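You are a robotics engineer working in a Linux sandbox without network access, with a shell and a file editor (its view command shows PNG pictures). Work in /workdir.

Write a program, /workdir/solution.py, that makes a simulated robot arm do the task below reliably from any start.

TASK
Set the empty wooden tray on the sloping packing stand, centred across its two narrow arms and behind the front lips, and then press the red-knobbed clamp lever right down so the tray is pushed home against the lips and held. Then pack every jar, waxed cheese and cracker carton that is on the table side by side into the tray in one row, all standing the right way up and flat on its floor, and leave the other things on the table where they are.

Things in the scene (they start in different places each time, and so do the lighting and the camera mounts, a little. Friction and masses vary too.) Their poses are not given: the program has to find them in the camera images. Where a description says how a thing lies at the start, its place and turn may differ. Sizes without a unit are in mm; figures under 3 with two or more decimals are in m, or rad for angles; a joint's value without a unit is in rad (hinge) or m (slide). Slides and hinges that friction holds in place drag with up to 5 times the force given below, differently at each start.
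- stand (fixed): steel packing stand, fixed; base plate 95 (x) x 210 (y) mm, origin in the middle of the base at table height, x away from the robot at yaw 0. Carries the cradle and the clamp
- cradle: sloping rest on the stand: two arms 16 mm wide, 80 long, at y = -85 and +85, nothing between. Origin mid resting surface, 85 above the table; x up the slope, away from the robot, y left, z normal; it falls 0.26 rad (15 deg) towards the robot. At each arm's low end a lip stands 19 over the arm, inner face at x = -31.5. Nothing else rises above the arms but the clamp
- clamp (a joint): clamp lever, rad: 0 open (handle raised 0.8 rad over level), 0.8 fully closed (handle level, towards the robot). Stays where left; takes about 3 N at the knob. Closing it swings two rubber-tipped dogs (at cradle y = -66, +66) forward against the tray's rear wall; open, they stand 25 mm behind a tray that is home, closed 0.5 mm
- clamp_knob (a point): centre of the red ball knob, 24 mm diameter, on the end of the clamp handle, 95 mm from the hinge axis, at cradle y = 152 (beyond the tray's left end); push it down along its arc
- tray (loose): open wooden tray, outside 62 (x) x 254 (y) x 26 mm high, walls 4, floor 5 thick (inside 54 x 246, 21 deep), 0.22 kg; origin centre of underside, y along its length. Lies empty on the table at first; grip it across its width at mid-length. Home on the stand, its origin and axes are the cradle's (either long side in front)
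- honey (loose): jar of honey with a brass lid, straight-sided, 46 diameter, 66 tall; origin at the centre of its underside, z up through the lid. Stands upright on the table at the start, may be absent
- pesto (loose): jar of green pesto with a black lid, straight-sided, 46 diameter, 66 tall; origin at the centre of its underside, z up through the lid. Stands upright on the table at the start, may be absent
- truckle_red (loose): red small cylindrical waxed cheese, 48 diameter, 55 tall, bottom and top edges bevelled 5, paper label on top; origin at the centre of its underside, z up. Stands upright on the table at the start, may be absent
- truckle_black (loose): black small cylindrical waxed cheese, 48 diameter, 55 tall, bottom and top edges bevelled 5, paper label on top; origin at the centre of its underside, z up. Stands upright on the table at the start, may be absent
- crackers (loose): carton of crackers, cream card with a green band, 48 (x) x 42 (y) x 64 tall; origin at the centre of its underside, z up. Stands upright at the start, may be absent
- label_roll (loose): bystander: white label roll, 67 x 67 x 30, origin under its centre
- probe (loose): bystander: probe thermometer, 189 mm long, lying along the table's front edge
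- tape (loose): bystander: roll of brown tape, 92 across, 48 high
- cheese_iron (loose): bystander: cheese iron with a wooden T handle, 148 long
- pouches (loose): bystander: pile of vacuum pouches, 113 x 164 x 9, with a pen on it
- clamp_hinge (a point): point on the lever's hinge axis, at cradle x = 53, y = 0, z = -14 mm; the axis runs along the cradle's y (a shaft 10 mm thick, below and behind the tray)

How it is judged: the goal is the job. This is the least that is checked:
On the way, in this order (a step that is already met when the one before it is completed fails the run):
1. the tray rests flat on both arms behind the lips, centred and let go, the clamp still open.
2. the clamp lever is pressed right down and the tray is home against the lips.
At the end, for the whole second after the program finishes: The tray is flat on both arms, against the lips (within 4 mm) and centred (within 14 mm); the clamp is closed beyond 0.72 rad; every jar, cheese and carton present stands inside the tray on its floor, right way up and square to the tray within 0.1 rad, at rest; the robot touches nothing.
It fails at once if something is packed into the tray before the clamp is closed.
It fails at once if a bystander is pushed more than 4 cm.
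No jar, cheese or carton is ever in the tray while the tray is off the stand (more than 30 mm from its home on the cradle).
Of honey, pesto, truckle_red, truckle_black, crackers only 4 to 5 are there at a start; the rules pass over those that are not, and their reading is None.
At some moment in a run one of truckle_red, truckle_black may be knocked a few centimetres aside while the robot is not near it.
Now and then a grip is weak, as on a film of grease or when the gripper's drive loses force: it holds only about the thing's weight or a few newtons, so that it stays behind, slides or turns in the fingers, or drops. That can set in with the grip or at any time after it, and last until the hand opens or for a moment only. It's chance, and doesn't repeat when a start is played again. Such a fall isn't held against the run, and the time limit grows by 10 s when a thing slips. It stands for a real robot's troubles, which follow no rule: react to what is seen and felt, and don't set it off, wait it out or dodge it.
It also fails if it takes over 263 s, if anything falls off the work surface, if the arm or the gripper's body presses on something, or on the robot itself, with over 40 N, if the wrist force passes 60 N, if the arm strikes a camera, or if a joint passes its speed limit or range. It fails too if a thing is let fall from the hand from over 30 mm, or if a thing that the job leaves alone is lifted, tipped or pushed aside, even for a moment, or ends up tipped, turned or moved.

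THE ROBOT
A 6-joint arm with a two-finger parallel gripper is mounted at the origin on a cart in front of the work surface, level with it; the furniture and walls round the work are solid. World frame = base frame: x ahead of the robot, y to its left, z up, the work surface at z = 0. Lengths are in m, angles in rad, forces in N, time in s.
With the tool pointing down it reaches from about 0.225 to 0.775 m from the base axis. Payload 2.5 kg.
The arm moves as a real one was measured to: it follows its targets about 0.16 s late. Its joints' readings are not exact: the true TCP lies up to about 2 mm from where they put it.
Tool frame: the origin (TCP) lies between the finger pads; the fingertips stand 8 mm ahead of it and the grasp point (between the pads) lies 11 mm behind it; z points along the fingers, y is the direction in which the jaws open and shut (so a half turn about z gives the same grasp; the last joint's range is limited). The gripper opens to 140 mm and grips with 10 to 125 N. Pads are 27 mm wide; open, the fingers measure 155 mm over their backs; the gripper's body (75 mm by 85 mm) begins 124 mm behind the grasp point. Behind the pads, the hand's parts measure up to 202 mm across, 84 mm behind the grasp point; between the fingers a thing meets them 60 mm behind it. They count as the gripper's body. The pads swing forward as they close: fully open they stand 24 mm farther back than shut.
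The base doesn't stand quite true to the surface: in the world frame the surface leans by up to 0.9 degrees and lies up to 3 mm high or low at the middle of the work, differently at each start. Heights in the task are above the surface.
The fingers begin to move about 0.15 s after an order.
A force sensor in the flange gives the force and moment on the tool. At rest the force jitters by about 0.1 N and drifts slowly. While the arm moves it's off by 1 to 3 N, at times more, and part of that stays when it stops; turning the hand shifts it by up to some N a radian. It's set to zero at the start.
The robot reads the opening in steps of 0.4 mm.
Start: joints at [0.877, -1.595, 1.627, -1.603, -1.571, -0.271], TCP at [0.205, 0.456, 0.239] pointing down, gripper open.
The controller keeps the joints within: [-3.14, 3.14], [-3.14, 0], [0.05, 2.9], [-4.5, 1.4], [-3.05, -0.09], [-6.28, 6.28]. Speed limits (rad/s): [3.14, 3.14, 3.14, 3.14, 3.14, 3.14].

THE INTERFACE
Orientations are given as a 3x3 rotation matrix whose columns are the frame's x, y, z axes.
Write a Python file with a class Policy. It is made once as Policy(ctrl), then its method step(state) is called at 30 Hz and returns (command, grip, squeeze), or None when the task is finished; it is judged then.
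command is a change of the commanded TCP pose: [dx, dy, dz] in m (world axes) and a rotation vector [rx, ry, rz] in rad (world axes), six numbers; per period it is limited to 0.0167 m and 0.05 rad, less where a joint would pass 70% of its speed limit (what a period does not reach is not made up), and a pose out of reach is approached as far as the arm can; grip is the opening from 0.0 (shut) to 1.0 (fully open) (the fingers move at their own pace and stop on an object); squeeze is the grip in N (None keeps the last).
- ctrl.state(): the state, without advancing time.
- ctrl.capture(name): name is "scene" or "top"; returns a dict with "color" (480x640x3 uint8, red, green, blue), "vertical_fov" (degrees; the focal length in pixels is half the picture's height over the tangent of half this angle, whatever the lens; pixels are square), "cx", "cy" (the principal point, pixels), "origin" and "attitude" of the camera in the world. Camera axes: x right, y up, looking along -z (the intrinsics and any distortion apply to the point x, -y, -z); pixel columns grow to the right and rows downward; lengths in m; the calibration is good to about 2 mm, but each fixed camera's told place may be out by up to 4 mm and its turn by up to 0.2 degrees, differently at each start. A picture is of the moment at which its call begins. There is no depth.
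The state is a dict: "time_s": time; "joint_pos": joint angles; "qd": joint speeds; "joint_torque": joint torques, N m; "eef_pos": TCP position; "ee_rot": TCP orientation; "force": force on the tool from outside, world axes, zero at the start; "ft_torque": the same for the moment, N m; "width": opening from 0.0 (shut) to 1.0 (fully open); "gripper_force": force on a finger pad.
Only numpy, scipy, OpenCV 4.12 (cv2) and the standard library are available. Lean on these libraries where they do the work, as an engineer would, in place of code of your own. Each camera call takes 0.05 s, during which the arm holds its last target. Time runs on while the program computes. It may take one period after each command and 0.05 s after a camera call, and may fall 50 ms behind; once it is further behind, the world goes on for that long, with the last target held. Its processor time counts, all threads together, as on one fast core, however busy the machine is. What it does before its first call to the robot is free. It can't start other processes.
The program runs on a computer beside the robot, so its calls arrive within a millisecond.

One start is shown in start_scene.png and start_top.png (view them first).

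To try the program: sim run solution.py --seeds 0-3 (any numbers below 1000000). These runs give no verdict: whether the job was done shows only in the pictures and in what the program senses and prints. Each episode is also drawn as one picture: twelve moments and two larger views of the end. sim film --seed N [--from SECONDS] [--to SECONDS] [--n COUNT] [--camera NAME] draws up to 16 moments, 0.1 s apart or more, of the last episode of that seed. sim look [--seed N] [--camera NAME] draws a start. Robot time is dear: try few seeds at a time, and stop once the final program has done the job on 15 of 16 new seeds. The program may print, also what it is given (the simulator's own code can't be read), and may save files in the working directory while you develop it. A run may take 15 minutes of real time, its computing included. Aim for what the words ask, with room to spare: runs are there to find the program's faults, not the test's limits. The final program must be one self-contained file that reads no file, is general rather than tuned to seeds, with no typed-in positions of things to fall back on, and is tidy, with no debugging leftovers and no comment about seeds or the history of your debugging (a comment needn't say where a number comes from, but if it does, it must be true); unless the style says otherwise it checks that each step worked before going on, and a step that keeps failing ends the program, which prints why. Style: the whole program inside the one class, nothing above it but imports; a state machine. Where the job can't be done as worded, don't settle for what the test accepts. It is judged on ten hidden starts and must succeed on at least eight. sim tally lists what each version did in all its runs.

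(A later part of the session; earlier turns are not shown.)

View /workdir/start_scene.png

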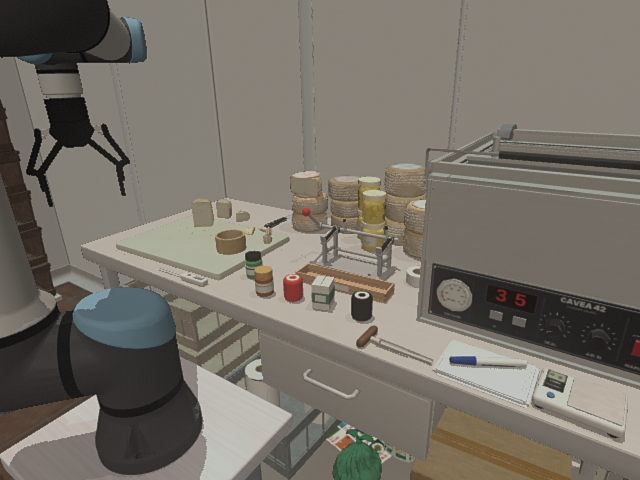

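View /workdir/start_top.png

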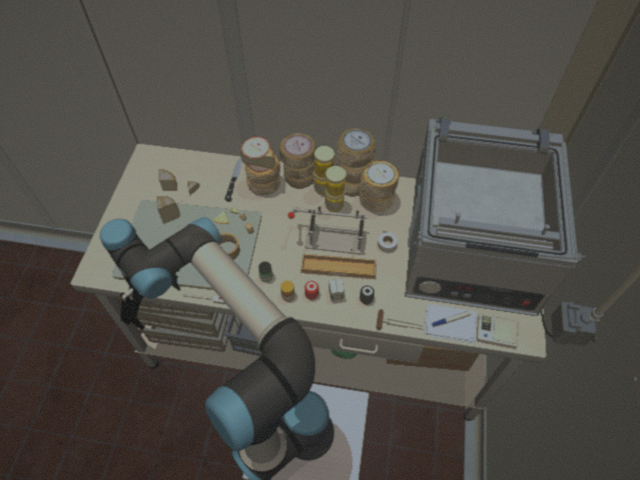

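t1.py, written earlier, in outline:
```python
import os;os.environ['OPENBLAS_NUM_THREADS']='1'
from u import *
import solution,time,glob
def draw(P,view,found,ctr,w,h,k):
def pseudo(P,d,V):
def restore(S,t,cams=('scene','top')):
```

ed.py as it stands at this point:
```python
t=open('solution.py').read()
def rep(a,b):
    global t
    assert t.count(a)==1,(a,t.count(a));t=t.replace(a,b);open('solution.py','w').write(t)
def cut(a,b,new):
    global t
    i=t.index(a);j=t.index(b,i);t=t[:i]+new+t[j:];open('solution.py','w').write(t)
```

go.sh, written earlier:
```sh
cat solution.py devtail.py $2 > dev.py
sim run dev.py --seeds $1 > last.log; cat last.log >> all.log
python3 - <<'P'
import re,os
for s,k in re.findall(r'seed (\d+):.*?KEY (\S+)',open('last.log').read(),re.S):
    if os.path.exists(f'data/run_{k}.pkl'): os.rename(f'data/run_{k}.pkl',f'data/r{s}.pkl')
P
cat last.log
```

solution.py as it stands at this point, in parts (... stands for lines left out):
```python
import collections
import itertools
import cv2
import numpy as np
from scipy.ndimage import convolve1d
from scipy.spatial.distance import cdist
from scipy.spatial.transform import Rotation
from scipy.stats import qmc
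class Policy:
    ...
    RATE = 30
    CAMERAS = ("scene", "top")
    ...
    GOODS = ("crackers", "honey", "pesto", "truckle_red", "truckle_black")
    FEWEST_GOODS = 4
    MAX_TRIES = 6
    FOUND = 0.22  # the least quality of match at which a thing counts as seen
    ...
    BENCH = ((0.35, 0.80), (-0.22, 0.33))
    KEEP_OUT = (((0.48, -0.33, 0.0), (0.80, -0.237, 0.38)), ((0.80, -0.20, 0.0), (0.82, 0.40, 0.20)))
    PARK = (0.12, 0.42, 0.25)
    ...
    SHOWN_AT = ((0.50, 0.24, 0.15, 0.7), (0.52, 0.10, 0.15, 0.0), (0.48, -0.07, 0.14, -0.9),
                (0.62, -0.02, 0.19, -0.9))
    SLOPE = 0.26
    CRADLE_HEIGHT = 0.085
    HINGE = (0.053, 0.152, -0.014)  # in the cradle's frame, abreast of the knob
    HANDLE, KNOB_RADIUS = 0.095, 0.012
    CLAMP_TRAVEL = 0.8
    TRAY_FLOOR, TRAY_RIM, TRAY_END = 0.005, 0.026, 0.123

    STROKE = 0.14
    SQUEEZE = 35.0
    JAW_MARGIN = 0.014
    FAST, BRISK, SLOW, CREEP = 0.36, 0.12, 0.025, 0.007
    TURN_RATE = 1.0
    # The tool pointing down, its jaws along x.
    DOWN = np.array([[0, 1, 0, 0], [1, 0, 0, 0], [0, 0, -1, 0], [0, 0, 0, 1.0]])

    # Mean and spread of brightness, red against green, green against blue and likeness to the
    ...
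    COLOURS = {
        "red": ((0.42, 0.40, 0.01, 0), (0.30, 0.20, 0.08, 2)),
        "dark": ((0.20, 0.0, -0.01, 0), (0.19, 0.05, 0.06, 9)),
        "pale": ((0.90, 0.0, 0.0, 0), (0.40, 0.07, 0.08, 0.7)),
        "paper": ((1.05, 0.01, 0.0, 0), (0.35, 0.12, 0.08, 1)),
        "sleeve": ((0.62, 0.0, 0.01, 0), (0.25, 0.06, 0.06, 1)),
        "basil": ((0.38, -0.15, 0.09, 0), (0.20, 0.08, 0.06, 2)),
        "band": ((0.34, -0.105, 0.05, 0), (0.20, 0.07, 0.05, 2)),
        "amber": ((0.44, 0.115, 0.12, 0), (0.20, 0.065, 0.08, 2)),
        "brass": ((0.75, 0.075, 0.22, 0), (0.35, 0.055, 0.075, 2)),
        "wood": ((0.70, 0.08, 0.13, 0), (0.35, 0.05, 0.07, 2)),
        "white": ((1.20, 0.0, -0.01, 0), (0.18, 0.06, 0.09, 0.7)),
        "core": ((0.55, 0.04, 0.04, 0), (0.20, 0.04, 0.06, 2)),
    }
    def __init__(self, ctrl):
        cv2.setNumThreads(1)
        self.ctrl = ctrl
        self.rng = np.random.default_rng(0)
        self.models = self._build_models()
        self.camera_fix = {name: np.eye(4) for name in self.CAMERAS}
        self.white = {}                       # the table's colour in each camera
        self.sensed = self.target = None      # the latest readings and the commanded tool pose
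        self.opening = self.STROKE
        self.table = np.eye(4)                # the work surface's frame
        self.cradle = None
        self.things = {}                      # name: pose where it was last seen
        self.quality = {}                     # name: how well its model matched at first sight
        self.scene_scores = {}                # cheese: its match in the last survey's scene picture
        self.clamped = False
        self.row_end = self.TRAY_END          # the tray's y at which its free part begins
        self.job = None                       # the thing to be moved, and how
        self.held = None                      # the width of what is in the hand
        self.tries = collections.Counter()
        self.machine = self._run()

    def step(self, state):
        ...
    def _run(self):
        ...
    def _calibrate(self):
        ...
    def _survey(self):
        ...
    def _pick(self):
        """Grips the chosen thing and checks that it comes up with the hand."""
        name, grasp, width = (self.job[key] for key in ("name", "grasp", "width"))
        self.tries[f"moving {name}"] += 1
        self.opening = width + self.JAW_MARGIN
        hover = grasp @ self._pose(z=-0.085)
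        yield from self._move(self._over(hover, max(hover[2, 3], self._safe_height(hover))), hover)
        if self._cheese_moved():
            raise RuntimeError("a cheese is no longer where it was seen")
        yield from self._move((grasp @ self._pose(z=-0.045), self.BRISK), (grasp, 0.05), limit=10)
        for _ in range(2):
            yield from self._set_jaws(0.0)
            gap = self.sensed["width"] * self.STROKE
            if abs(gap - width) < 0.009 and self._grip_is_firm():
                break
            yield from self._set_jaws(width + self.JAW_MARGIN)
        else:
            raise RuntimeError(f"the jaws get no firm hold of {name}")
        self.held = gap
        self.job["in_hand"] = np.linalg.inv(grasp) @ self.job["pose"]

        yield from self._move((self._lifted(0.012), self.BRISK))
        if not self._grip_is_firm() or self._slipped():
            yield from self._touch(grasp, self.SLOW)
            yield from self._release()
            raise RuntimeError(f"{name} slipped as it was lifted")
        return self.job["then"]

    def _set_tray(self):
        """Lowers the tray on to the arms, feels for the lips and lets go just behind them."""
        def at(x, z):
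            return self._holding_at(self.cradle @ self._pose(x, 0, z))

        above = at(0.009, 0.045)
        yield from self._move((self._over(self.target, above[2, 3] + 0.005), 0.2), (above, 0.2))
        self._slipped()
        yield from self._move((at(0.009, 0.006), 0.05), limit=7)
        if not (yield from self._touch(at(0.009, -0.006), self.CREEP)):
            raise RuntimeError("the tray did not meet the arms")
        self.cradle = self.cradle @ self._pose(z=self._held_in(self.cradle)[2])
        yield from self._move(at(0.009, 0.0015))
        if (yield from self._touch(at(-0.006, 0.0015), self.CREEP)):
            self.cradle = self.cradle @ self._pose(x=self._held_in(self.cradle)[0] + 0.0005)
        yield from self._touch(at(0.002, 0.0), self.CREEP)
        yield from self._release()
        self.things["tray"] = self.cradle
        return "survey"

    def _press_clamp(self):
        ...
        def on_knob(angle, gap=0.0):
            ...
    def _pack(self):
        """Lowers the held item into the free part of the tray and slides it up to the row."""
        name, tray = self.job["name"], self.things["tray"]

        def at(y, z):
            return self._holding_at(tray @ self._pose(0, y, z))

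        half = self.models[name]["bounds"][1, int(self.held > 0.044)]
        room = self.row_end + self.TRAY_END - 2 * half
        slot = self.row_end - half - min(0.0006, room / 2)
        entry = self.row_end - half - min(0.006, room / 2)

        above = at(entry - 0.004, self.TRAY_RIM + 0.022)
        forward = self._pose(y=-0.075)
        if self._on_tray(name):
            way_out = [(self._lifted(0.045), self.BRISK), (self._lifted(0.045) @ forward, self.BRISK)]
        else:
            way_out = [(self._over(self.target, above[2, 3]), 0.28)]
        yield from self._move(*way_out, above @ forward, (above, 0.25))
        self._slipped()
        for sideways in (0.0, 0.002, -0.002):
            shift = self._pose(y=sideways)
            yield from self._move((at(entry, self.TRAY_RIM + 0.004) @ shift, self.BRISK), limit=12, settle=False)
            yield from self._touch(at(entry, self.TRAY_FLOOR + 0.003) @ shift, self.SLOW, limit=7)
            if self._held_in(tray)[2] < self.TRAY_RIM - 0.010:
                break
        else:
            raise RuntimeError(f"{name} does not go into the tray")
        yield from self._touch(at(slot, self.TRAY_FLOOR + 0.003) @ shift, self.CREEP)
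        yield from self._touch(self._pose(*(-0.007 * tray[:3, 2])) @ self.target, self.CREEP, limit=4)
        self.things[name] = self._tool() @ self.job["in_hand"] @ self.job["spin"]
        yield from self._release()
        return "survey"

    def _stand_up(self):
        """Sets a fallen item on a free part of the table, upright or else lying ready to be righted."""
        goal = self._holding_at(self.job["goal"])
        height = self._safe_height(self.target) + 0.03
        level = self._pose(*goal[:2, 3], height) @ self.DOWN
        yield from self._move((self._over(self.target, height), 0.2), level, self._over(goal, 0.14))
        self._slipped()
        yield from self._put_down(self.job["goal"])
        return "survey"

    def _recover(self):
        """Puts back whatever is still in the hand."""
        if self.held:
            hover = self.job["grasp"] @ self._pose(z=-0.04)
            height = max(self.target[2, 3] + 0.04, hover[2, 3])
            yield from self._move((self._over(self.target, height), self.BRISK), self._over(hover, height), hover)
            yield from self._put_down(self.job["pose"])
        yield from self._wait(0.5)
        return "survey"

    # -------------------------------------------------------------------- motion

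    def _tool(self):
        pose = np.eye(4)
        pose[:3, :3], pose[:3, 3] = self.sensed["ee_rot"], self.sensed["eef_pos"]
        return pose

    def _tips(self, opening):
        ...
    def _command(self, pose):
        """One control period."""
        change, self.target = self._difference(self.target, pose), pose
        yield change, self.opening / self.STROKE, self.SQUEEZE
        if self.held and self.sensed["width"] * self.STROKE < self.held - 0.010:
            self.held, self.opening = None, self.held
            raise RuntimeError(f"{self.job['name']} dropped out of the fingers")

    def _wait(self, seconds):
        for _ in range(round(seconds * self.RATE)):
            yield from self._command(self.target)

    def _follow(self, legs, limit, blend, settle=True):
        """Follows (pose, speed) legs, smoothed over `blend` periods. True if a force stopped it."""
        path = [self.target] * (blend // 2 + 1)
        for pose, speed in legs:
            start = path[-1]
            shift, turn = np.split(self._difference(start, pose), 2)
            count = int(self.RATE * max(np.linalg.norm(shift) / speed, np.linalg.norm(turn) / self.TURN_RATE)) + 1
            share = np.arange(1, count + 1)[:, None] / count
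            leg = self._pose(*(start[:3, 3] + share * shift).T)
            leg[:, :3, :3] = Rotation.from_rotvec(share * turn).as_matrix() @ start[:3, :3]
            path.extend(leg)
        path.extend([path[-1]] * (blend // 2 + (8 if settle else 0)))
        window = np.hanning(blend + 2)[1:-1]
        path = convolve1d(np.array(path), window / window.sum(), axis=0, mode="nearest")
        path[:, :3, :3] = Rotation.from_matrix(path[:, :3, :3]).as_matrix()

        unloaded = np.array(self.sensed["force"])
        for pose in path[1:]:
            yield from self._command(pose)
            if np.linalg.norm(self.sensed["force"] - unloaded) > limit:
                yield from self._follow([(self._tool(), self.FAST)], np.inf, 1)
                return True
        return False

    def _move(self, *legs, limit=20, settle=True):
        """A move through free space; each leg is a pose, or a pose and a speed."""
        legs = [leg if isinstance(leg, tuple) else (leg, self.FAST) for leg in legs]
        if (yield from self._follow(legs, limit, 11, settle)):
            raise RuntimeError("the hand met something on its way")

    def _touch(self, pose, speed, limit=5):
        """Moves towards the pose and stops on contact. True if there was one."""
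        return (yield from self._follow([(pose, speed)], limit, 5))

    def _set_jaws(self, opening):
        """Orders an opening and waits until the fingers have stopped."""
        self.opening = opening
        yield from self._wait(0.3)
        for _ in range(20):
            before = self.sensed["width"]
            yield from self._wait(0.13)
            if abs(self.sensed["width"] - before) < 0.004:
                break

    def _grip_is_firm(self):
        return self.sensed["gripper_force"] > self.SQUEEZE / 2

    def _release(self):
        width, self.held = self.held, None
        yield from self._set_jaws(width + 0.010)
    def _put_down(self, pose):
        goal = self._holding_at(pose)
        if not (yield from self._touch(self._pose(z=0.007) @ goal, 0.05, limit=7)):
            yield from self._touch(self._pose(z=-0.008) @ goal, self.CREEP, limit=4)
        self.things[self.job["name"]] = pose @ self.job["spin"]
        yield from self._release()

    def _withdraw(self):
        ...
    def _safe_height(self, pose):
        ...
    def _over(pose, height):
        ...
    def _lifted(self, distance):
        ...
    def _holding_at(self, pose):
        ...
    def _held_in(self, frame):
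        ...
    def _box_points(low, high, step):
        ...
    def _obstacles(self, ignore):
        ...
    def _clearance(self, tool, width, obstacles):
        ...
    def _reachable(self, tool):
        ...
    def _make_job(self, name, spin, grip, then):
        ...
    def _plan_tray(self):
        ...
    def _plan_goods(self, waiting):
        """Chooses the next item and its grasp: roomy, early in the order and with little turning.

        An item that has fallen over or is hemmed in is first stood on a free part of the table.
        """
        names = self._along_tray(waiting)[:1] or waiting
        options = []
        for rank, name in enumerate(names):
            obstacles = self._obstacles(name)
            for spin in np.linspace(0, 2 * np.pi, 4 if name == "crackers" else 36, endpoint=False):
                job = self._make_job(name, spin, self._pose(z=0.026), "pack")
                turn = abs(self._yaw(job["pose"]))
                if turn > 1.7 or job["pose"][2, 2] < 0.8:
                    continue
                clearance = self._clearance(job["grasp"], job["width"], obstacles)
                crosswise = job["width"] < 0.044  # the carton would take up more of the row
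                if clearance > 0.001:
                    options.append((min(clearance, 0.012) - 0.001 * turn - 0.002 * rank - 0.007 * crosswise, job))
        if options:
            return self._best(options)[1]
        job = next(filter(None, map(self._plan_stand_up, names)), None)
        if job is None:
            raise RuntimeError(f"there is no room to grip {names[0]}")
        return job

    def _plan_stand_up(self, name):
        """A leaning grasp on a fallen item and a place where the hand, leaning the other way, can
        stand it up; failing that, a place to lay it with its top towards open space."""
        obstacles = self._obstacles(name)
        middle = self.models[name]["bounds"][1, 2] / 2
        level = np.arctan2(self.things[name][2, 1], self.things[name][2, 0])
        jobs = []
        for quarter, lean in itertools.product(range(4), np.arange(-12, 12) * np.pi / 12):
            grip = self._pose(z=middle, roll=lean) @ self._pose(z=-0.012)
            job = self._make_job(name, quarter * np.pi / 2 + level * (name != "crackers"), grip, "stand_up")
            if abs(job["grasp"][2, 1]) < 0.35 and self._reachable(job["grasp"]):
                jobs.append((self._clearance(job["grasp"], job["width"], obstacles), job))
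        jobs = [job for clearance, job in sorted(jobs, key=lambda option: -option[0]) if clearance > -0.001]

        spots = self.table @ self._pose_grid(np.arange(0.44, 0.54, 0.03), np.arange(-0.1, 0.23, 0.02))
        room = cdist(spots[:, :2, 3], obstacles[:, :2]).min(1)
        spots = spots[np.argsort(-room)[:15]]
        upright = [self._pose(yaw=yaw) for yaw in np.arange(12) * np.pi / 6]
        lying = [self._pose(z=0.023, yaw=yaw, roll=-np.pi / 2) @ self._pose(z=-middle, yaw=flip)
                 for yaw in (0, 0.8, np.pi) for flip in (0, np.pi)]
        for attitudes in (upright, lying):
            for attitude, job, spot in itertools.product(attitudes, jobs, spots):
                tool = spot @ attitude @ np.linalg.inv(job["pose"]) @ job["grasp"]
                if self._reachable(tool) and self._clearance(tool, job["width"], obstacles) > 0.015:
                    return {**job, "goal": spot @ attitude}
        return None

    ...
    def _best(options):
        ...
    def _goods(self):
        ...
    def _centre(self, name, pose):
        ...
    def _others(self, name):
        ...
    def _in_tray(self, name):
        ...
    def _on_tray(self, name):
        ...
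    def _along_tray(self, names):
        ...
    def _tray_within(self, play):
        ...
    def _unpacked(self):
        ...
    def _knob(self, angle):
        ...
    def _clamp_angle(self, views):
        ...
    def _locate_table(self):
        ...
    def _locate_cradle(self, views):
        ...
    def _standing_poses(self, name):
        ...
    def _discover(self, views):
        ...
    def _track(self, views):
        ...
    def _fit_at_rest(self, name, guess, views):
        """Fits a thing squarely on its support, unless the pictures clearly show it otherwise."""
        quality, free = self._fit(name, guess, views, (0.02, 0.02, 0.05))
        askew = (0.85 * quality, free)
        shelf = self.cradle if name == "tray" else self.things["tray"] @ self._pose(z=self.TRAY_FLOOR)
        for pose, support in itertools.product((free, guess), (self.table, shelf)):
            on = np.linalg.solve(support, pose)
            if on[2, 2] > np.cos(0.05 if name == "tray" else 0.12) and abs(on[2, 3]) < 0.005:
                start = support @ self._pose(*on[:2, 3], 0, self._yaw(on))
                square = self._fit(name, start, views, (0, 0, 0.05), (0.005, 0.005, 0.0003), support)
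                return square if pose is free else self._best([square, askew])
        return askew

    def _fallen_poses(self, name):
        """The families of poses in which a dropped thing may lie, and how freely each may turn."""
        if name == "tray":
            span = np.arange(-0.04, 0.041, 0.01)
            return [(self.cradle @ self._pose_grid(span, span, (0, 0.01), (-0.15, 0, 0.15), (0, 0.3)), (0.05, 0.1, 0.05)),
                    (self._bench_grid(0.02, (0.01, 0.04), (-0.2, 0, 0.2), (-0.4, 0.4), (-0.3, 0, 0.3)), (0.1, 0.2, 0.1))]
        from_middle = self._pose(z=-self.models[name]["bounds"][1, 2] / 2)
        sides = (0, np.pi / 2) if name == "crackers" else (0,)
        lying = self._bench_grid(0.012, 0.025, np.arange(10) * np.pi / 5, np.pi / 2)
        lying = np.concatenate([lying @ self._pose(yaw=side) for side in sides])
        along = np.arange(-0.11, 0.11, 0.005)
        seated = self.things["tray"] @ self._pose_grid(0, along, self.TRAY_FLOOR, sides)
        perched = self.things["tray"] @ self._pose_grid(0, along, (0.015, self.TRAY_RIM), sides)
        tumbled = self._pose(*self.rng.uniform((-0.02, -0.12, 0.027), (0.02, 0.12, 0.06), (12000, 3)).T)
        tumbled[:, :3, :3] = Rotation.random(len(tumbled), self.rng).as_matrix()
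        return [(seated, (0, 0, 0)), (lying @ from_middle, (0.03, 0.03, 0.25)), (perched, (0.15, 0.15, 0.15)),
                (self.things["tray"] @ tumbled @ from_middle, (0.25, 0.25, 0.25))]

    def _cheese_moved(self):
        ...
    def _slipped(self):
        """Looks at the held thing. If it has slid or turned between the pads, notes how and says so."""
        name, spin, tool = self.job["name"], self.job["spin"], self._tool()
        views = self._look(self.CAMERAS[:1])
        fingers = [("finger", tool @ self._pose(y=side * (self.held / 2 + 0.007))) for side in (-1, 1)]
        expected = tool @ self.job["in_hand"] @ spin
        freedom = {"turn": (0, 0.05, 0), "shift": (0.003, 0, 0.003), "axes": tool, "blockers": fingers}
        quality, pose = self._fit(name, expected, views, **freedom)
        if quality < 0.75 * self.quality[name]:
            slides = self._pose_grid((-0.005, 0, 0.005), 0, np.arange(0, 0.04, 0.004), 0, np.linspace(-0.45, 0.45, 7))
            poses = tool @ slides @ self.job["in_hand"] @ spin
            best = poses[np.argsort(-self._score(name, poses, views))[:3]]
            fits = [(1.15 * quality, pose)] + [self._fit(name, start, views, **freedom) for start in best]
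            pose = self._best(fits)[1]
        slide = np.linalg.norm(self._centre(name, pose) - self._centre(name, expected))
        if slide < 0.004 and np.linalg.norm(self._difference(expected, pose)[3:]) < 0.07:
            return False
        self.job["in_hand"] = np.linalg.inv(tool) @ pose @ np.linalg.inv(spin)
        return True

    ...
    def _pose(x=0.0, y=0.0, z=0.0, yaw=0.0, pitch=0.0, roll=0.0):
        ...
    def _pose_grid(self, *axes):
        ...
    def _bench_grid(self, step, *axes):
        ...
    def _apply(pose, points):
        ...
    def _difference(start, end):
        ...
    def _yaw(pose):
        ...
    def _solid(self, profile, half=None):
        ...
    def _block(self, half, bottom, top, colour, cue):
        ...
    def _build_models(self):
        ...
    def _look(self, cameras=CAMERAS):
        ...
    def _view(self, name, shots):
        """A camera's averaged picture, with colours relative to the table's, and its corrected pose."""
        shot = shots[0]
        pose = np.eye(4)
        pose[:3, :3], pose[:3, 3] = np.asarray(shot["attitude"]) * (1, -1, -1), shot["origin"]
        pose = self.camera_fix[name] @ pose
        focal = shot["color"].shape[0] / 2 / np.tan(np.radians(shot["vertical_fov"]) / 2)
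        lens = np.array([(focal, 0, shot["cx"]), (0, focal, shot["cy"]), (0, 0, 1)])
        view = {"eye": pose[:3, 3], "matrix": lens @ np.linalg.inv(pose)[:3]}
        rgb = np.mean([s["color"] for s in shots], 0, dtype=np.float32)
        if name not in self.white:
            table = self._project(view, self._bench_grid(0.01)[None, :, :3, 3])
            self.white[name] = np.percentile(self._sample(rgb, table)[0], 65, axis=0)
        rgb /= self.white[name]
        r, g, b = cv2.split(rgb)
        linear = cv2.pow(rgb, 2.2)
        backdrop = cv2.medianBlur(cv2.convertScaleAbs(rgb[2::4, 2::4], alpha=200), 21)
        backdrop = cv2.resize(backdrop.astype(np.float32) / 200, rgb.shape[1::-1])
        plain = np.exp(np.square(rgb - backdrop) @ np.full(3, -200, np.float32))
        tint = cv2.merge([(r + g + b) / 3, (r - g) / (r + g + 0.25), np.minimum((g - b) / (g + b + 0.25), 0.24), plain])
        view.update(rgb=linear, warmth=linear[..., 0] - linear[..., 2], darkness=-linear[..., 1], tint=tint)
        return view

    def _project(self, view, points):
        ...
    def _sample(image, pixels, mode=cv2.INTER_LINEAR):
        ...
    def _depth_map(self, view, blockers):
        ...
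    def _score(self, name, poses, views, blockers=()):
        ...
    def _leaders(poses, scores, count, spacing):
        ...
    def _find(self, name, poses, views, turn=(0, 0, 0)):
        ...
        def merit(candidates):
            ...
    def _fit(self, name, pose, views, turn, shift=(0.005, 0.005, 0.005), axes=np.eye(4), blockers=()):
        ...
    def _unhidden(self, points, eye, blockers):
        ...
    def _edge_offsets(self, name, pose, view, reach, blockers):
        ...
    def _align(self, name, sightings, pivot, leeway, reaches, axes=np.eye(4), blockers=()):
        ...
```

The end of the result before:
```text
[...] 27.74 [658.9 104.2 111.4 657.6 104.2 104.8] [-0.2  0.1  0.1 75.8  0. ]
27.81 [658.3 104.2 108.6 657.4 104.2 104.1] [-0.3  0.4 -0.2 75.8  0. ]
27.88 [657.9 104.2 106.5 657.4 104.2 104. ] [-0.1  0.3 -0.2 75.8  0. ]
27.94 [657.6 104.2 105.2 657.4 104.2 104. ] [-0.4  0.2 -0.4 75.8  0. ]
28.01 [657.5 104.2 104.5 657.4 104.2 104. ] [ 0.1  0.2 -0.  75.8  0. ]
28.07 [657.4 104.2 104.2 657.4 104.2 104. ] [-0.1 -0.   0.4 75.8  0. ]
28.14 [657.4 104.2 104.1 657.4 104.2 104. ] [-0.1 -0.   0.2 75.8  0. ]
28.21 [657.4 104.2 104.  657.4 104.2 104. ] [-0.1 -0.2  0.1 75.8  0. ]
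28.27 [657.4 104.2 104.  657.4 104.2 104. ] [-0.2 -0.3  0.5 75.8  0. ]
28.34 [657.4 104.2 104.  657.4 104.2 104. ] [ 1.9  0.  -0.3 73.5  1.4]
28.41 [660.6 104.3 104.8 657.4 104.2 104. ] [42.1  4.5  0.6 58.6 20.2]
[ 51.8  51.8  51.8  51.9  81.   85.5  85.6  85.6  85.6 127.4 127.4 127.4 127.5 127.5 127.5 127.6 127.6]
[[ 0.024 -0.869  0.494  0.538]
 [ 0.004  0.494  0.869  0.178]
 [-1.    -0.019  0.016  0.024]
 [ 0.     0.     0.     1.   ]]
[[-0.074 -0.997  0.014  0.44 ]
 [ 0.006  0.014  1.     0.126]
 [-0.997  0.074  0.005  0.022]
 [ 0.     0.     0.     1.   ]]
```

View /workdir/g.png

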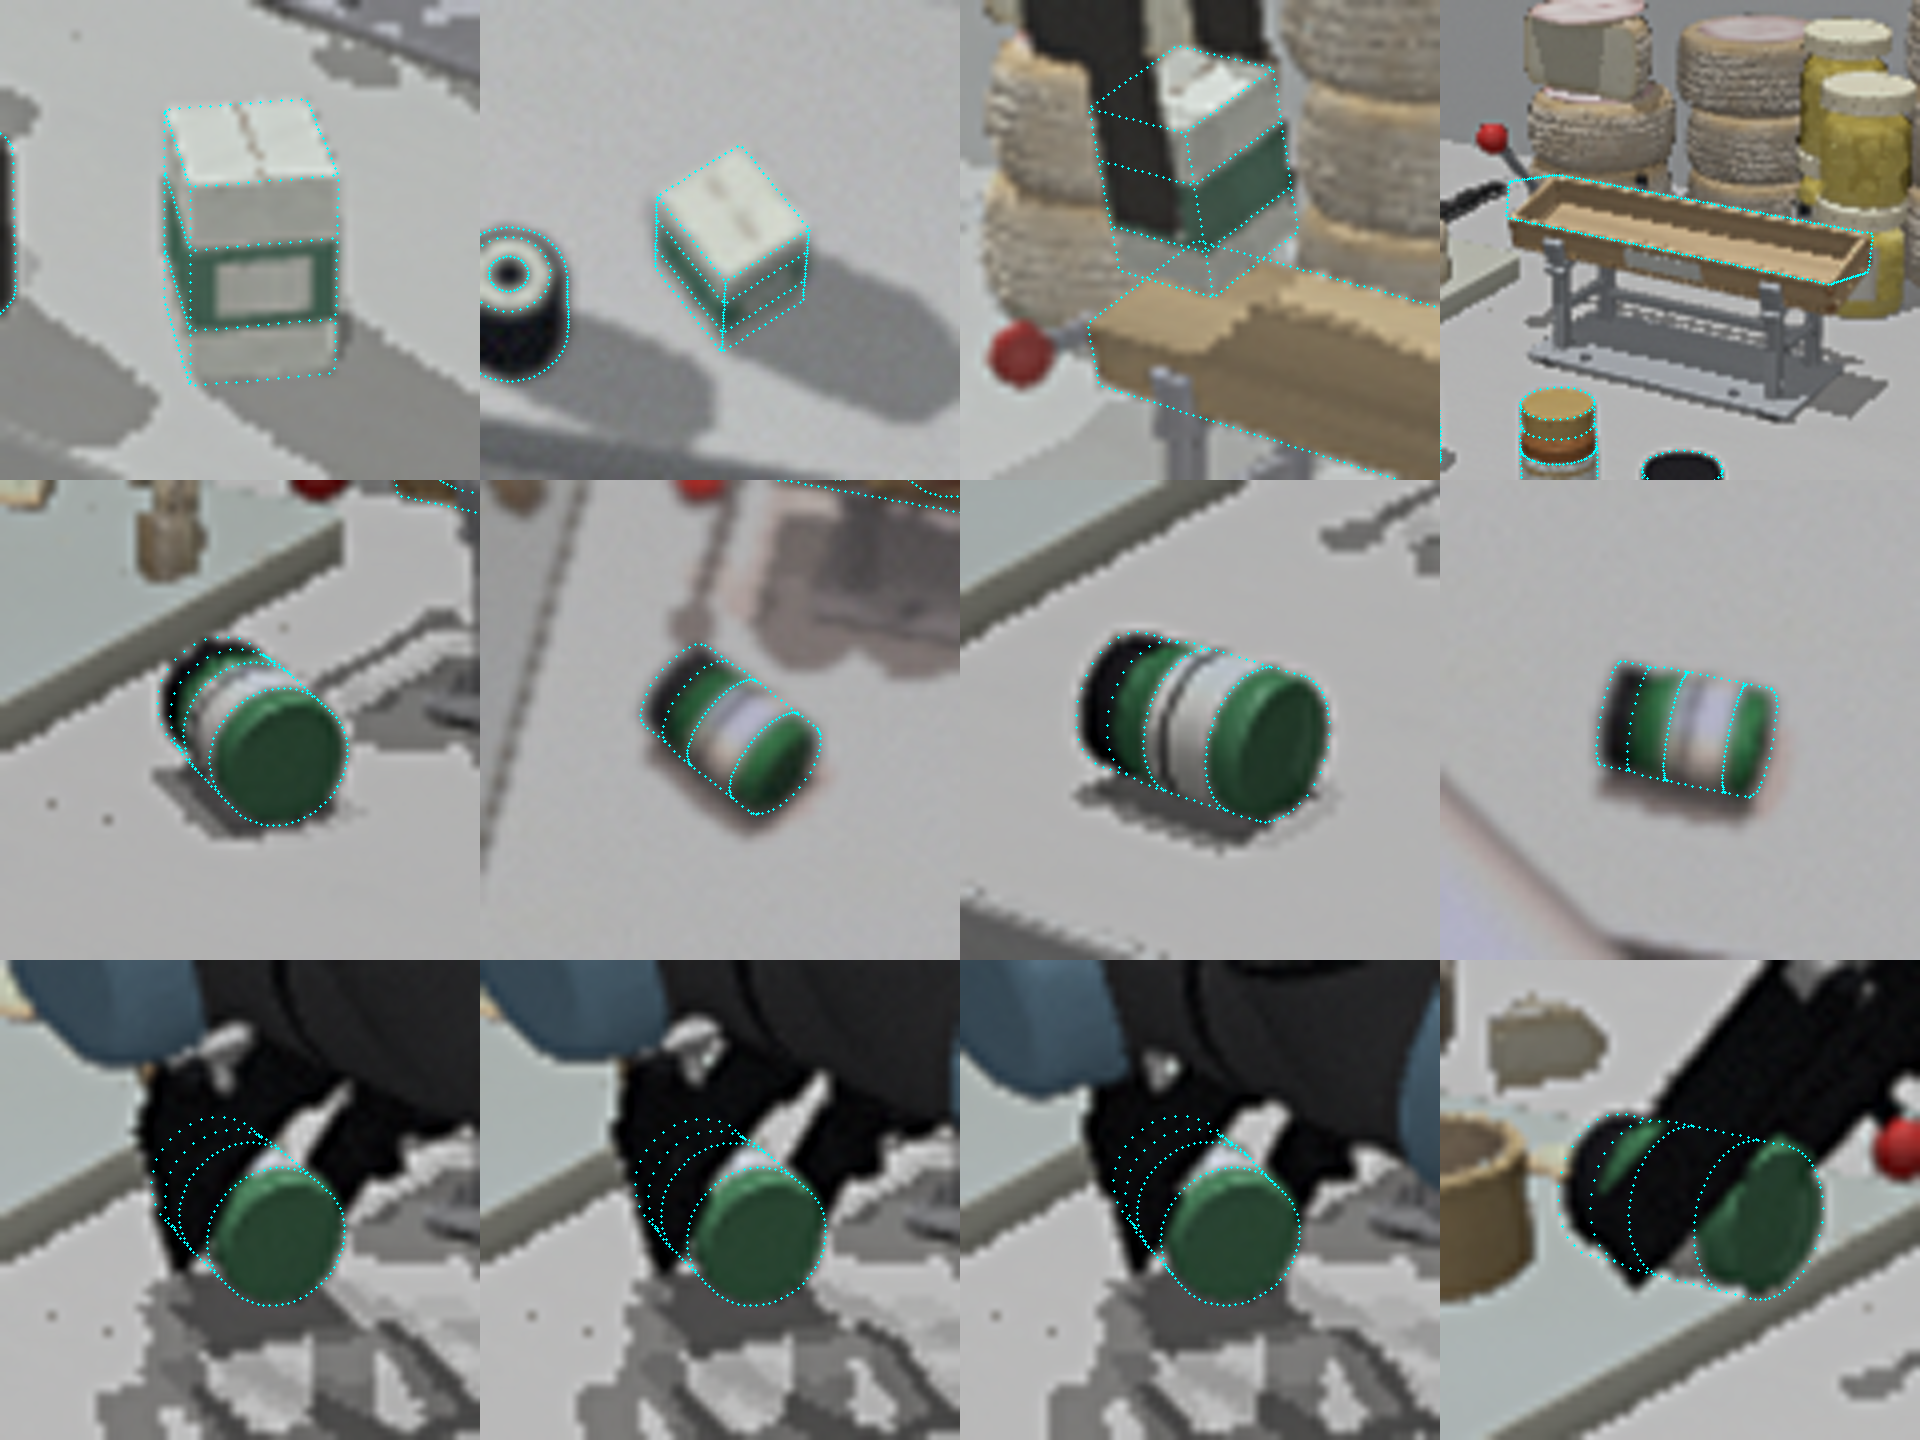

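```bash
cd /workdir; cat > t7.py <<'E'
from t1 import *
from multiprocessing import Pool
np.set_printoptions(precision=1)
def cue(v,k):
    L=np.maximum(v['rgb'],0);g=L**.4545
    return [L[...,0]-L[...,2],2*(g[...,0]-g[...,2]),2*(g[...,0]-g[...,2])/(g[...,0]+g[...,2]+.2),(L[...,0]-L[...,2])/(L[...,0]+.25)*1.5][k]
def f(a):
    k,(s,t)=a
    S,L=run(s);P,V=restore(S,9.2)
    for v in V:v['warmth']=cue(v,k)
    P2,_=restore(S,16.5,('scene',));P.things=P2.things;q0,p0=P._fit('tray',P2.things['tray'],V,(0,0,.05));d0=P._difference(P2.things['tray'],p0)
    P,V=restore(S,t)
    for v in V:v['warmth']=cue(v,k)
    def rel(p):
        d=P._difference(np.eye(4),np.linalg.inv(P.cradle)@p);return '%s %s'%(d[:3]*1e3,d[3:]*100)
    q,p=P._fit_at_rest('tray',P.cradle,V);qf,pf=P._fit('tray',p,V,(.02,.02,.05));g,tu=P._fallen_poses('tray')[0];g=g[(g[:,:3,2]@P.cradle[:3,2])<.99];q2,p2=P._find('tray',g,V,tu)
    return '%d %d q0 %.2f %s home %.2f %s | free %s | search %.2f %s'%(k,s,q0,d0[:3]*1e3,q,rel(p),rel(pf),q2,rel(p2))
for o in Pool(4).map(f,[(k,x) for k in range(4) for x in[(9,39.5),(20,39.4),(21,39.5),(22,39),(24,39.7),(25,39.8),(26,22.5)]]):print(o)
E
python3 t7.py
```

```text
0 9 q0 0.59 [ 0.5  0.2 -0.4] home 0.52 [-1.3 -0.9 -0.1] [ 0.  -0.   0.8] | free [-0.8 -0.6 -0.6] [ 0.4 -0.7  1. ] | search 0.52 [-6.6 -1.6 13.6] [-0.3 45.8  0.6]
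0 20 q0 0.70 [-0.6 -0.4  0.6] home 0.55 [ 0.3 -0.5  0.1] [-0. -0. -0.] | free [ 0.3 -0.6  0.3] [-0.2 -1.2 -0.2] | search 0.53 [-6.  -1.3 14.8] [ 0.5 45.3  0.3]
0 21 q0 0.55 [ 0.5  0.2 -0.5] home 0.52 [ 1.2 -1.  -0.1] [-0.  -0.  -0.1] | free [ 1.9 -0.5 -0.9] [ 0.1 -0.8 -0. ] | search 0.58 [-4.3 -2.6 13.3] [-0.7 45.9 -0.8]
0 22 q0 0.39 [ 0.4  0.2 -0.3] home 0.31 [-0.5 -1.3 -0.3] [ 0.  -0.   0.3] | free [ 2.  -0.  -2.8] [ 1.2 -1.7  1.6] | search 0.35 [-5.6 -1.8 12.6] [ 0.2 44.5  0.6]
0 24 q0 0.41 [-0.3 -0.1  0.3] home 0.34 [ 0.6 -0.5 -0. ] [ 0.  -0.  -0.2] | free [ 1.3 -0.5 -0.6] [ 0.8 -1.5  0.5] | search 0.41 [-5.2 -1.3 13.9] [ 0.5 44.8  0.4]
0 25 q0 0.67 [ 0.4  0.2 -0.4] home 0.64 [-0.5 -0.6 -0.1] [ 0.  -0.   0.2] | free [ 0.1 -0.3 -0.6] [ 0.1 -0.7  0.3] | search 0.63 [ 0.  -0.3 -0.6] [ 0.1 -0.1  0.4]
0 26 q0 0.67 [ 0.2  0.1 -0.2] home 0.53 [ 1.2 -0.3 -0.1] [ 0. -0. -1.] | free [ 1.8 -0.  -0.7] [ 0.4 -1.2 -0.7] | search 0.52 [-4.1 -1.4 13.4] [ 0.4 45.5 -0.5]
1 9 q0 0.61 [ 0.3  0.6 -0.8] home 0.50 [-1.1 -0.7 -0.2] [-0.   0.   0.7] | free [-0.2 -0.3 -1.2] [-0.1  0.4  0.7] | search 0.53 [-8.3 -1.8 14.2] [-0.7 44.1  0.1]
1 20 q0 0.71 [-0.5  0.1  0.3] home 0.59 [ 0.2 -0.3  0. ] [-0.  0. -0.] | free [ 0.  -0.4  0.2] [-0.1  0.1 -0.2] | search 0.53 [-7.4 -1.  15.6] [ 0.3 45.1 -0. ]
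1 21 q0 0.62 [-0.2  0.2 -0.3] home 0.53 [ 1.2 -0.9 -0.2] [-0.   0.  -0.2] | free [ 2.3 -0.3 -1.4] [-0.2 -0.1 -0.3] | search 0.57 [-4.7 -2.1 13. ] [-0.7 44.3 -0.7]
1 22 q0 0.47 [ 0.2 -0.3 -0.5] home 0.35 [-0.8 -1.4 -0.3] [ 0.  -0.   0.2] | free [ 0.5 -0.7 -1.8] [ 0.4 -0.4  0.6] | search 0.33 [-6.3 -1.6 12. ] [ 0.3 42.8  0.9]
1 24 q0 0.50 [-1.4 -0.8  0.6] home 0.36 [ 0.5 -0.9  0. ] [ 0.  -0.  -0.3] | free [ 2.3 -0.7 -1.4] [ 1.7 -0.7  1.6] | search 0.38 [-5.9 -1.4 13.8] [ 0.5 43.5  0.4]
1 25 q0 0.68 [ 0.2 -0.2 -0.4] home 0.66 [-0.4 -0.6 -0.1] [-0.   0.   0.3] | free [ 0.1 -0.3 -0.7] [-0.2  0.2  0.1] | search 0.66 [-0.1 -0.3 -0.7] [-0.2  1.2  0.1]
1 26 q0 0.68 [ 0.5  0.2 -0.6] home 0.55 [ 1.  -0.7 -0.1] [ 0.  0. -1.] | free [ 1.4 -0.4 -0.5] [ 0.1  0.  -0.9] | search 0.51 [-4.9 -2.1 13.6] [-0.  45.1 -1. ]
2 9 q0 0.53 [ 0.8  1.  -1.7] home 0.42 [-1.1 -0.4 -0.3] [-0.   0.   0.5] | free [ 0.3  0.2 -2.4] [-1.   2.7 -0.1] | search 0.48 [ 0.   0.1 -2.3] [-1.3  5.7 -0.4]
2 20 q0 0.67 [-0.7  0.5  0. ] home 0.57 [ 0.1  0.1 -0.1] [-0.   0.   0.1] | free [ 0.2  0.3 -0.5] [-0.1  1.7 -0. ] | search 0.58 [-0.   0.4 -0.5] [0.1 3.7 0.2]
2 21 q0 0.58 [-0.7  0.2 -0.3] home 0.48 [ 1.4 -0.9 -0.3] [-0.   0.  -0.6] | free [ 2.9  0.1 -2.9] [-0.7  1.9 -0.9] | search 0.49 [-4.4 -2.   9.9] [-1.3 40.  -1.6]
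2 22 q0 0.41 [ 0.8 -0.8 -1.2] home 0.31 [-0.9 -1.5 -0.3] [-0.   0.   0.2] | free [ 0.1 -0.8 -2.2] [-0.2  1.8  0.1] | search 0.25 [-6.3 -1.7  9.3] [ 0.5 39.1  0.7]
2 24 q0 0.45 [-1.1 -0.6 -0.1] home 0.30 [ 0.8 -2.2 -0.2] [ 0.   0.  -0.5] | free [ 2.3 -1.1 -2.5] [ 0.4  2.5 -0.2] | search 0.34 [ 2.3 -0.8 -3.1] [ 0.   6.1 -0.3]
2 25 q0 0.65 [ 0.1 -0.8 -0.6] home 0.59 [-0.4 -0.9 -0.2] [-0.   0.   0.3] | free [ 0.  -0.4 -1.3] [-0.6  2.1 -0.1] | search 0.63 [-0.3 -0.5 -1.2] [-0.6  4.4 -0.1]
2 26 q0 0.59 [ 0.9  0.5 -1.4] home 0.50 [ 1.  -0.9 -0.1] [-0.   0.  -1.1] | free [ 1.  -0.7 -0.7] [-0.3  2.4 -1.2] | search 0.42 [-5.5 -2.4 10.9] [-0.2 38.8 -1. ]
3 9 q0 0.63 [-0.1  0.2 -0.6] home 0.53 [-1.  -0.8 -0.2] [-0.   0.   0.8] | free [-0.1 -0.3 -1.3] [0.  0.3 0.8] | search 0.56 [-7.8 -2.  13.2] [-0.8 42.2  0.2]
3 20 q0 0.70 [-0.6  0.   0.3] home 0.59 [ 0.3 -0.3 -0. ] [0. 0. 0.] | free [ 0.4 -0.2 -0.2] [0.1 0.1 0. ] | search 0.59 [ 0.3 -0.1 -0.2] [0.1 1.1 0.1]
3 21 q0 0.64 [-0.5 -0.1 -0.1] home 0.52 [ 1.5 -0.9 -0.3] [-0.   0.  -0.3] | free [ 3.8  0.4 -2.8] [-0.1 -0.9 -0.2] | search 0.59 [-4.7 -2.4 12.5] [-1.3 42.5 -1.4]
3 22 q0 0.48 [-0.4 -0.7 -0.1] home 0.34 [-0.8 -1.5 -0.4] [ 0.  -0.   0.1] | free [ 1.  -0.6 -2.3] [ 0.4 -0.4  0.5] | search 0.34 [-6.2 -2.1 11.6] [-0.1 41.2  0.3]
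3 24 q0 0.49 [-2.2 -1.2  0.9] home 0.36 [ 0.9 -0.8 -0.1] [ 0.  -0.  -0.4] | free [ 3.8 -0.2 -2.5] [ 2.2 -1.4  1.9] | search 0.43 [-6.1 -1.8 13.7] [ 0.5 41.9  0.2]
3 25 q0 0.68 [-0.  -0.4 -0.2] home 0.64 [-0.2 -0.6 -0.2] [-0.   0.   0.1] | free [ 0.5 -0.2 -1.2] [-0.1  0.4  0.1] | search 0.65 [ 0.3 -0.2 -1.2] [-0.1  1.6  0.1]
3 26 q0 0.70 [ 0.2 -0.2 -0.4] home 0.55 [ 1.  -0.8 -0.1] [ 0. -0. -1.] | free [ 1.4 -0.6 -0.5] [ 0.2 -0.2 -0.9] | search 0.54 [-5.5 -2.4 13.6] [ 0.1 43.4 -0.8]
```

```bash
cd /workdir; python3 - <<'E'
from ed import *
rep("warmth=linear[..., 0] - linear[..., 2]","warmth=2 * (r - b)")
rep("askew = (0.85 * quality, free)","askew = (0.82 * quality, free)")
rep('''            return [(self.cradle @ self._pose_grid(span, span, (0, 0.01), (-0.15, 0, 0.15), (0, 0.3)), (0.05, 0.1, 0.05)),
                    (self._bench_grid(0.02, (0.01, 0.04), (-0.2, 0, 0.2), (-0.4, 0.4), (-0.3, 0, 0.3)), (0.1, 0.2, 0.1))]''',
'''            seated = self.cradle @ self._pose_grid((0, 0.01, 0.02), span)
            perched = self.cradle @ self._pose_grid(span, span, 0.01, (-0.15, 0, 0.15), (0, 0.3))
            propped = self._bench_grid(0.02, (0.01, 0.04), (-0.2, 0, 0.2), (-0.4, 0.4), (-0.3, 0, 0.3))
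            return [(seated, (0, 0, 0)), (perched, (0.05, 0.1, 0.05)), (propped, (0.1, 0.2, 0.1))]''')
rep("    SQUEEZE = 35.0\n","    SOFT, FIRM = 12.0, 35.0  # grip forces\n")
rep("        self.opening = self.STROKE\n","        self.opening = self.STROKE\n")
rep("self.opening / self.STROKE, self.SQUEEZE","self.opening / self.STROKE, self.FIRM if self.held else self.SOFT")
rep("> self.SQUEEZE / 2","> self.FIRM / 2")
cut("        for _ in range(2):\n            yield from self._set_jaws(0.0)","        return self.job[\"then\"]",'''        self.job["in_hand"] = np.linalg.inv(grasp) @ self.job["pose"]
        if not (yield from self._grip(width)) and not (yield from self._grip(width)):
            raise RuntimeError(f"the jaws get no firm hold of {name}")

        yield from self._move((self._lifted(0.012), self.BRISK))
        in_view = self.job["then"] != "stand_up"  # a leaning hand may hide what it holds
        if not self._grip_is_firm() or (in_view and self._slipped()):
            yield from self._touch(grasp, self.SLOW)
            yield from self._release()
            raise RuntimeError(f"{name} slipped as it was lifted")
''')
rep("    def _grip_is_firm",'''    def _grip(self, width):
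        """Closes softly, then squeezes if the thing sits fairly between the pads; else opens again."""
        unloaded = np.array(self.sensed["force"])
        yield from self._set_jaws(0.0)
        gap = self.sensed["width"] * self.STROKE
        if abs(gap - width) < 0.009 and np.linalg.norm(self.sensed["force"] - unloaded) < 18:
            self.held = gap
            yield from self._wait(0.3)
            if self._grip_is_firm():
                return True
        self.held = None
        yield from self._set_jaws(width + self.JAW_MARGIN)
        return False

    def _grip_is_firm''')
rep('''            yield from self._move((at(entry, self.TRAY_RIM + 0.004) @ shift, self.BRISK), limit=12, settle=False)
            yield from self._touch(at(entry, self.TRAY_FLOOR + 0.003) @ shift, self.SLOW, limit=7)
''','''            way_in = [at(entry, z) @ shift for z in (self.TRAY_RIM + 0.008, self.TRAY_FLOOR + 0.003)]
            if sideways:
                yield from self._move((way_in[0], self.SLOW))
            yield from self._touch(*way_in, speed=self.SLOW, limit=7)
''')
rep("above = at(entry - 0.004,","above = at(entry - 0.002,")
rep('''    def _touch(self, pose, speed, limit=5):
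        """Moves towards the pose and stops on contact. True if there was one."""
        return (yield from self._follow([(pose, speed)], limit, 5))''','''    def _touch(self, *poses, speed=CREEP, limit=5):
        """Moves through the poses and stops on contact. True if there was one."""
        return (yield from self._follow([(pose, speed) for pose in poses], limit, 5))''')
import ed
ed.t=ed.t.replace(", self.CREEP","")
rep("self._touch(grasp, self.SLOW)","self._touch(grasp, speed=self.SLOW)")
rep("@ goal, 0.05, limit=7","@ goal, speed=self.SLOW, limit=6")
rep("(at(0.009, 0.006), 0.05)","(at(0.009, 0.006), 0.035)")
rep("above = at(0.009, 0.045)","above = at(0.009, 0.038)")
rep("(grasp, 0.05), limit=10","(grasp, 0.04), limit=8")
rep("limit, blend, settle=True):","limit, blend):");rep("(8 if settle else 0)","8");rep("limit=20, settle=True","limit=20");rep("limit, 11, settle)","limit, 11)")
rep('''                yield from self._follow([(self._tool(), self.FAST)], np.inf, 1)
                return True
        return False
''','''                yield from self._halt()
                return True
        return False

    def _halt(self, back=0.0):
        """Pulls the target back to where the lagging arm is, and `back` further along the fingers."""
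        yield from self._follow([(self._tool() @ self._pose(z=-back), self.FAST)], np.inf, 1)
''')
cut("    def _recover","    # -------------------------------------------------------------------- motion",'''    def _recover(self):
        """Puts back whatever is still in the hand."""
        yield from self._halt(0.004)
        if self.held:
            height = max(self.target[2, 3], self.job["grasp"][2, 3]) + 0.05
            yield from self._move((self._over(self.target, height), self.BRISK))
            yield from self._move(self._over(self._lifted(0.035), height), (self._lifted(0.035), self.BRISK))
            yield from self._put_down(self.job["pose"])
        return "survey"

''')
rep('''level, self._over(goal, 0.14))
        self._slipped()
''','''level, self._over(goal, 0.14),
                              (self._pose(z=0.022) @ goal, self.BRISK))
''')
rep('''            fits = [(1.15 * quality, pose)] +''','''            fits = [(max(1.15 * quality, 0.6 * self.quality[name]), pose)]
            fits +=''')
rep('''                jobs.append((self._clearance(job["grasp"], job["width"], obstacles), job))
        jobs = [job for clearance, job in sorted(jobs, key=lambda option: -option[0]) if clearance > -0.001]''','''                clearance = self._clearance(job["grasp"], job["width"], obstacles)
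                if clearance > -0.001:
                    jobs.append((min(clearance, 0.012) - 0.01 * job["grasp"][2, 2], job))
        jobs = [job for _, job in sorted(jobs, key=lambda option: -option[0])]''')
rep('''            self.held, self.opening = None, self.held
''','''            self.held, self.opening = None, self.held + self.JAW_MARGIN
''')
E
sed -i "s/s.plan=\[{.*\]\[k%4\]/s.plan=[{'honey':.45,'truckle_red':1.1},{'crackers':1.0,'pesto':1.0},{'honey':1.7,'truckle_red':2.1,'crackers':2.4},{'tray':1.7,'pesto':.6,'truckle_black':.7}][k%4]/" inj.py; time bash go.sh 23-26 inj.py | grep -v "    hand  \|  put \|  in "
```

```text
seed 23: ran (154.87 s, 11.86 s of it while the program computed)
  peaks (forces smoothed over 0.04 s; joint_speed as a share of its limit): {'wrist_N': 15.27, 'joint_speed': 0.55}
  printed:
    KEY -0.25480
    {'honey': 0.45, 'truckle_red': 1.1}
      .9.6 tray [-125.6   23.8  -56.6] r[-0.4 26.  -3.4] free [-125.6   23.8  -56.7] r[-0.4 26.4 -3.4] clamp 0.120
      .9.6 pick tray set_tray [550.2  63.8   2. ] yaw -0.11 w 0.062 clr 0.017
      .26.4 cradle touch [ 0.7  0.  -1.8] r[-0. -0.  0.] [655.5  32.3  88.4]
      .29.5 tray [ 1.8 -0.6 -0.1] r[ 0.  -0.  -0.3] free [ 2.3 -0.2 -0.8] r[ 0.2 -0.1 -0.3] clamp 0.115
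      .40.7 tray [ 1.4 -0.5 -0.1] r[ 0.  -0.  -0.3] free [ 2.  -0.1 -0.7] r[ 0.3 -0.1 -0.1] clamp 0.785
      .40.7 pick crackers pack [431.8   0.9   1.6] yaw 0.80 w 0.048 clr 0.045
      .57.0 pick honey pack [512.7 241.4   0.8] yaw -0.01 w 0.046 clr 0.052
      .63.3 INJECT [512.3 241.7  80.4]
    63.8 s, pack: honey dropped out of the fingers
      .66.7 pick pesto pack [ 490.3 -133.     2.8] yaw 0.02 w 0.046 clr 0.053
      .83.9 pick truckle_black pack [400.7  86.8   0.9] yaw 0.01 w 0.048 clr 0.154
      .100.3 pick honey stand_up [554.6 239.   25. ] yaw 1.69 w 0.046 clr 0.016
      .118.7 pick honey stand_up [438.9 107.1  24.6] yaw 3.13 w 0.046 clr 0.113
      .135.7 pick honey pack [439.7 219.2   0.5] yaw -0.02 w 0.046 clr 0.115
      .152.2 tray [ 1.4 -0.6 -0.1] r[ 0.  -0.  -0.3] free [ 2.8 -0.4 -1.7] r[-1.   0.  -1.5] clamp 0.795
    Done: the tray is clamped and holds crackers, honey, pesto, truckle_black
seed 24: ran (133.77 s, 5.78 s of it while the program computed)
  peaks (forces smoothed over 0.04 s; joint_speed as a share of its limit): {'wrist_N': 18.27, 'joint_speed': 0.55}
  printed:
    KEY -0.25463
    {'crackers': 1.0, 'pesto': 1.0}
      .9.6 tray [-127.2    5.5  -54.8] r[-0.5 26.  -4.2] free [-127.6    5.1  -54.1] r[-0.9 26.3 -4.5] clamp 0.025
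      .9.6 pick tray set_tray [568.4  91.9   0.3] yaw -0.05 w 0.062 clr 0.054
      .26.4 cradle touch [ 0.5 -0.  -0.1] r[-0. -0. -0.] [676.8  84.6  87. ]
      .29.5 tray [1. 0. 0.] r[ 0.  -0.  -0.3] free [ 2.9  0.1 -1.5] r[ 2.  -0.4  1.9] clamp 0.025
      .40.8 tray [ 0.4 -0.2 -0. ] r[ 0.  -0.  -0.1] free [ 2.8 -0.  -2. ] r[ 2.  -0.6  2.1] clamp 0.805
      .40.8 pick honey pack [452.9 187.9  -0.4] yaw -0.02 w 0.046 clr 0.116
      .56.0 pick pesto pack [442.1  19.9  -1.7] yaw -0.00 w 0.046 clr 0.098
      .63.0 INJECT [492.7  57.6 156.5]
    63.5 s, pack: pesto dropped out of the fingers
      .66.5 pick truckle_red pack [ 470.9 -167.2   -2.7] yaw -0.02 w 0.048 clr 0.026
      .83.8 pick truckle_black pack [ 536.7 -105.7   -1.6] yaw -0.00 w 0.048 clr 0.066
      .99.8 pick pesto stand_up [556.5 152.1  23.2] yaw 0.63 w 0.046 clr 0.054
      .114.8 pick pesto pack [440.3 158.3  -0.7] yaw -0.05 w 0.046 clr 0.132
      .130.5 tray [ 0.4  0.2 -0. ] r[ 0.  -0.  -0.1] free [ 4.   1.  -2.8] r[ 0.4 -1.2  0.1] clamp 0.805
    Done: the tray is clamped and holds honey, pesto, truckle_red, truckle_black
seed 25: ran (97.57 s, 4.97 s of it while the program computed)
  peaks (forces smoothed over 0.04 s; joint_speed as a share of its limit): {'wrist_N': 24.61, 'joint_speed': 0.56}
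  printed:
    KEY -0.25106
    {'honey': 1.7, 'truckle_red': 2.1, 'crackers': 2.4}
      .9.5 tray [-131.7  -15.5  -52.2] r[ 0.5 26.   3.9] free [-131.5  -15.5  -52.5] r[ 0.  26.3  3.5] clamp 0.085
      .9.5 pick tray set_tray [561.2  43.2   0.1] yaw 0.01 w 0.062 clr 0.040
      .26.4 cradle touch [0.9 0.  0.2] r[-0.  0.  0.] [676.5  55.4  84.5]
      .29.5 tray [ 0.6 -0.2 -0.1] r[-0.   0.  -0.1] free [ 0.9  0.  -0.5] r[-0.3  0.3 -0.3] clamp 0.095
      .40.9 tray [-0.1 -0.2 -0.1] r[-0.   0.   0.1] free [ 0.2 -0.1 -0.5] r[-0.5  0.1 -0.2] clamp 0.810
      .40.9 pick crackers pack [ 513.  -137.9   -0.3] yaw -0.59 w 0.048 clr 0.039
      .49.9 INJECT [658.3 149.4 162. ]
    51.5 s, pack: the hand met something on its way
      .59.8 tray [-0.1 -0.  -0.1] r[-0.   0.   0.1] free [-0.1  0.2 -0.8] r[-0.5  0.3  0.1] clamp 0.810
      .59.8 pick crackers pack [ 492.4 -124.7   -0.1] yaw -0.59 w 0.048 clr 0.032
      .77.2 pick honey pack [475.2 -35.5   0.3] yaw -0.00 w 0.046 clr 0.093
      .85.2 INJECT [653.5 103.8 161.1]
      .85.4    hand SLIP [-0.   0.9 -6.2] r[ 1.2 -0.  -0. ] [ 0.5 -0.   6.2] rot 0.01 q 0.46 n1 w 52.7 F 0
    85.7 s, pack: honey dropped out of the fingers
    88.8 s, survey: there is no room to grip honey
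    90.4 s, survey: there is no room to grip honey
    91.0 s, survey: there is no room to grip honey
    92.9 s, survey: there is no room to grip honey
    93.4 s, survey: there is no room to grip honey
    94.0 s, survey: there is no room to grip honey
    95.9 s, survey: there is no room to grip honey
    Giving up: survey (there is no room to grip honey) keeps failing.
seed 26: ran (103.4 s, 12.62 s of it while the program computed)
  peaks (forces smoothed over 0.04 s; joint_speed as a share of its limit): {'wrist_N': 21.27, 'joint_speed': 0.53}
  printed:
    KEY -0.26129
    {'tray': 1.7, 'pesto': 0.6, 'truckle_black': 0.7}
      .9.5 tray [-125.2    3.5  -54.9] r[-0.4 26.  -2.7] free [-125.1    3.6  -55. ] r[-0.6 27.2 -2.8] clamp 0.025
      .9.5 pick tray set_tray [554.6 105.9  -2.5] yaw 0.00 w 0.062 clr 0.015
      .19.4 INJECT [657.4 105.9 130.4]
    19.9 s, set_tray: tray dropped out of the fingers
      .23.1 tray [ 1.5 -0.7 -0.1] r[0. 0. 1.] free [ 2.1 -0.4 -0.8] r[0.2 0.  1.3] clamp 0.025
      .35.4 tray [ 1.3 -0.7 -0.2] r[0.  0.  0.8] free [ 2.  -0.2 -1. ] r[ 0.2 -0.1  1. ] clamp 0.800
      .35.4 pick honey pack [456.4  67.9  -2. ] yaw 0.02 w 0.046 clr 0.069
      .50.7 pick pesto pack [425.1 -38.5  -1.3] yaw 0.01 w 0.046 clr 0.098
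      .57.4 INJECT [426.  -38.3 110.7]
    57.9 s, pack: pesto dropped out of the fingers
      .60.9 pick truckle_red pack [ 426.7 -208.2   -0.4] yaw 0.53 w 0.048 clr 0.012
      .78.6 pick truckle_black pack [440.8 179.2  -2.4] yaw -0.02 w 0.048 clr 0.110
      .84.9 INJECT [445.2 177.3 133.9]
    85.4 s, pack: truckle_black dropped out of the fingers
    88.4 s, survey: truckle_black is not in sight
    90.2 s, survey: truckle_black is not in sight
    91.8 s, survey: truckle_black is not in sight
    94.7 s, survey: truckle_black is not in sight
    96.3 s, survey: truckle_black is not in sight
    97.9 s, survey: truckle_black is not in sight
    100.7 s, survey: truckle_black is not in sight
    Giving up: survey (truckle_black is not in sight) keeps failing.
seed 23 drawn, picture: /workdir/pics/film_38_23.png
seed 24 drawn, picture: /workdir/pics/film_38_24.png
seed 25 drawn, picture: /workdir/pics/film_38_25.png
seed 26 drawn, picture: /workdir/pics/film_38_26.png
4 run

real	10m12.412s
user	0m0.086s
sys	0m0.056s
```

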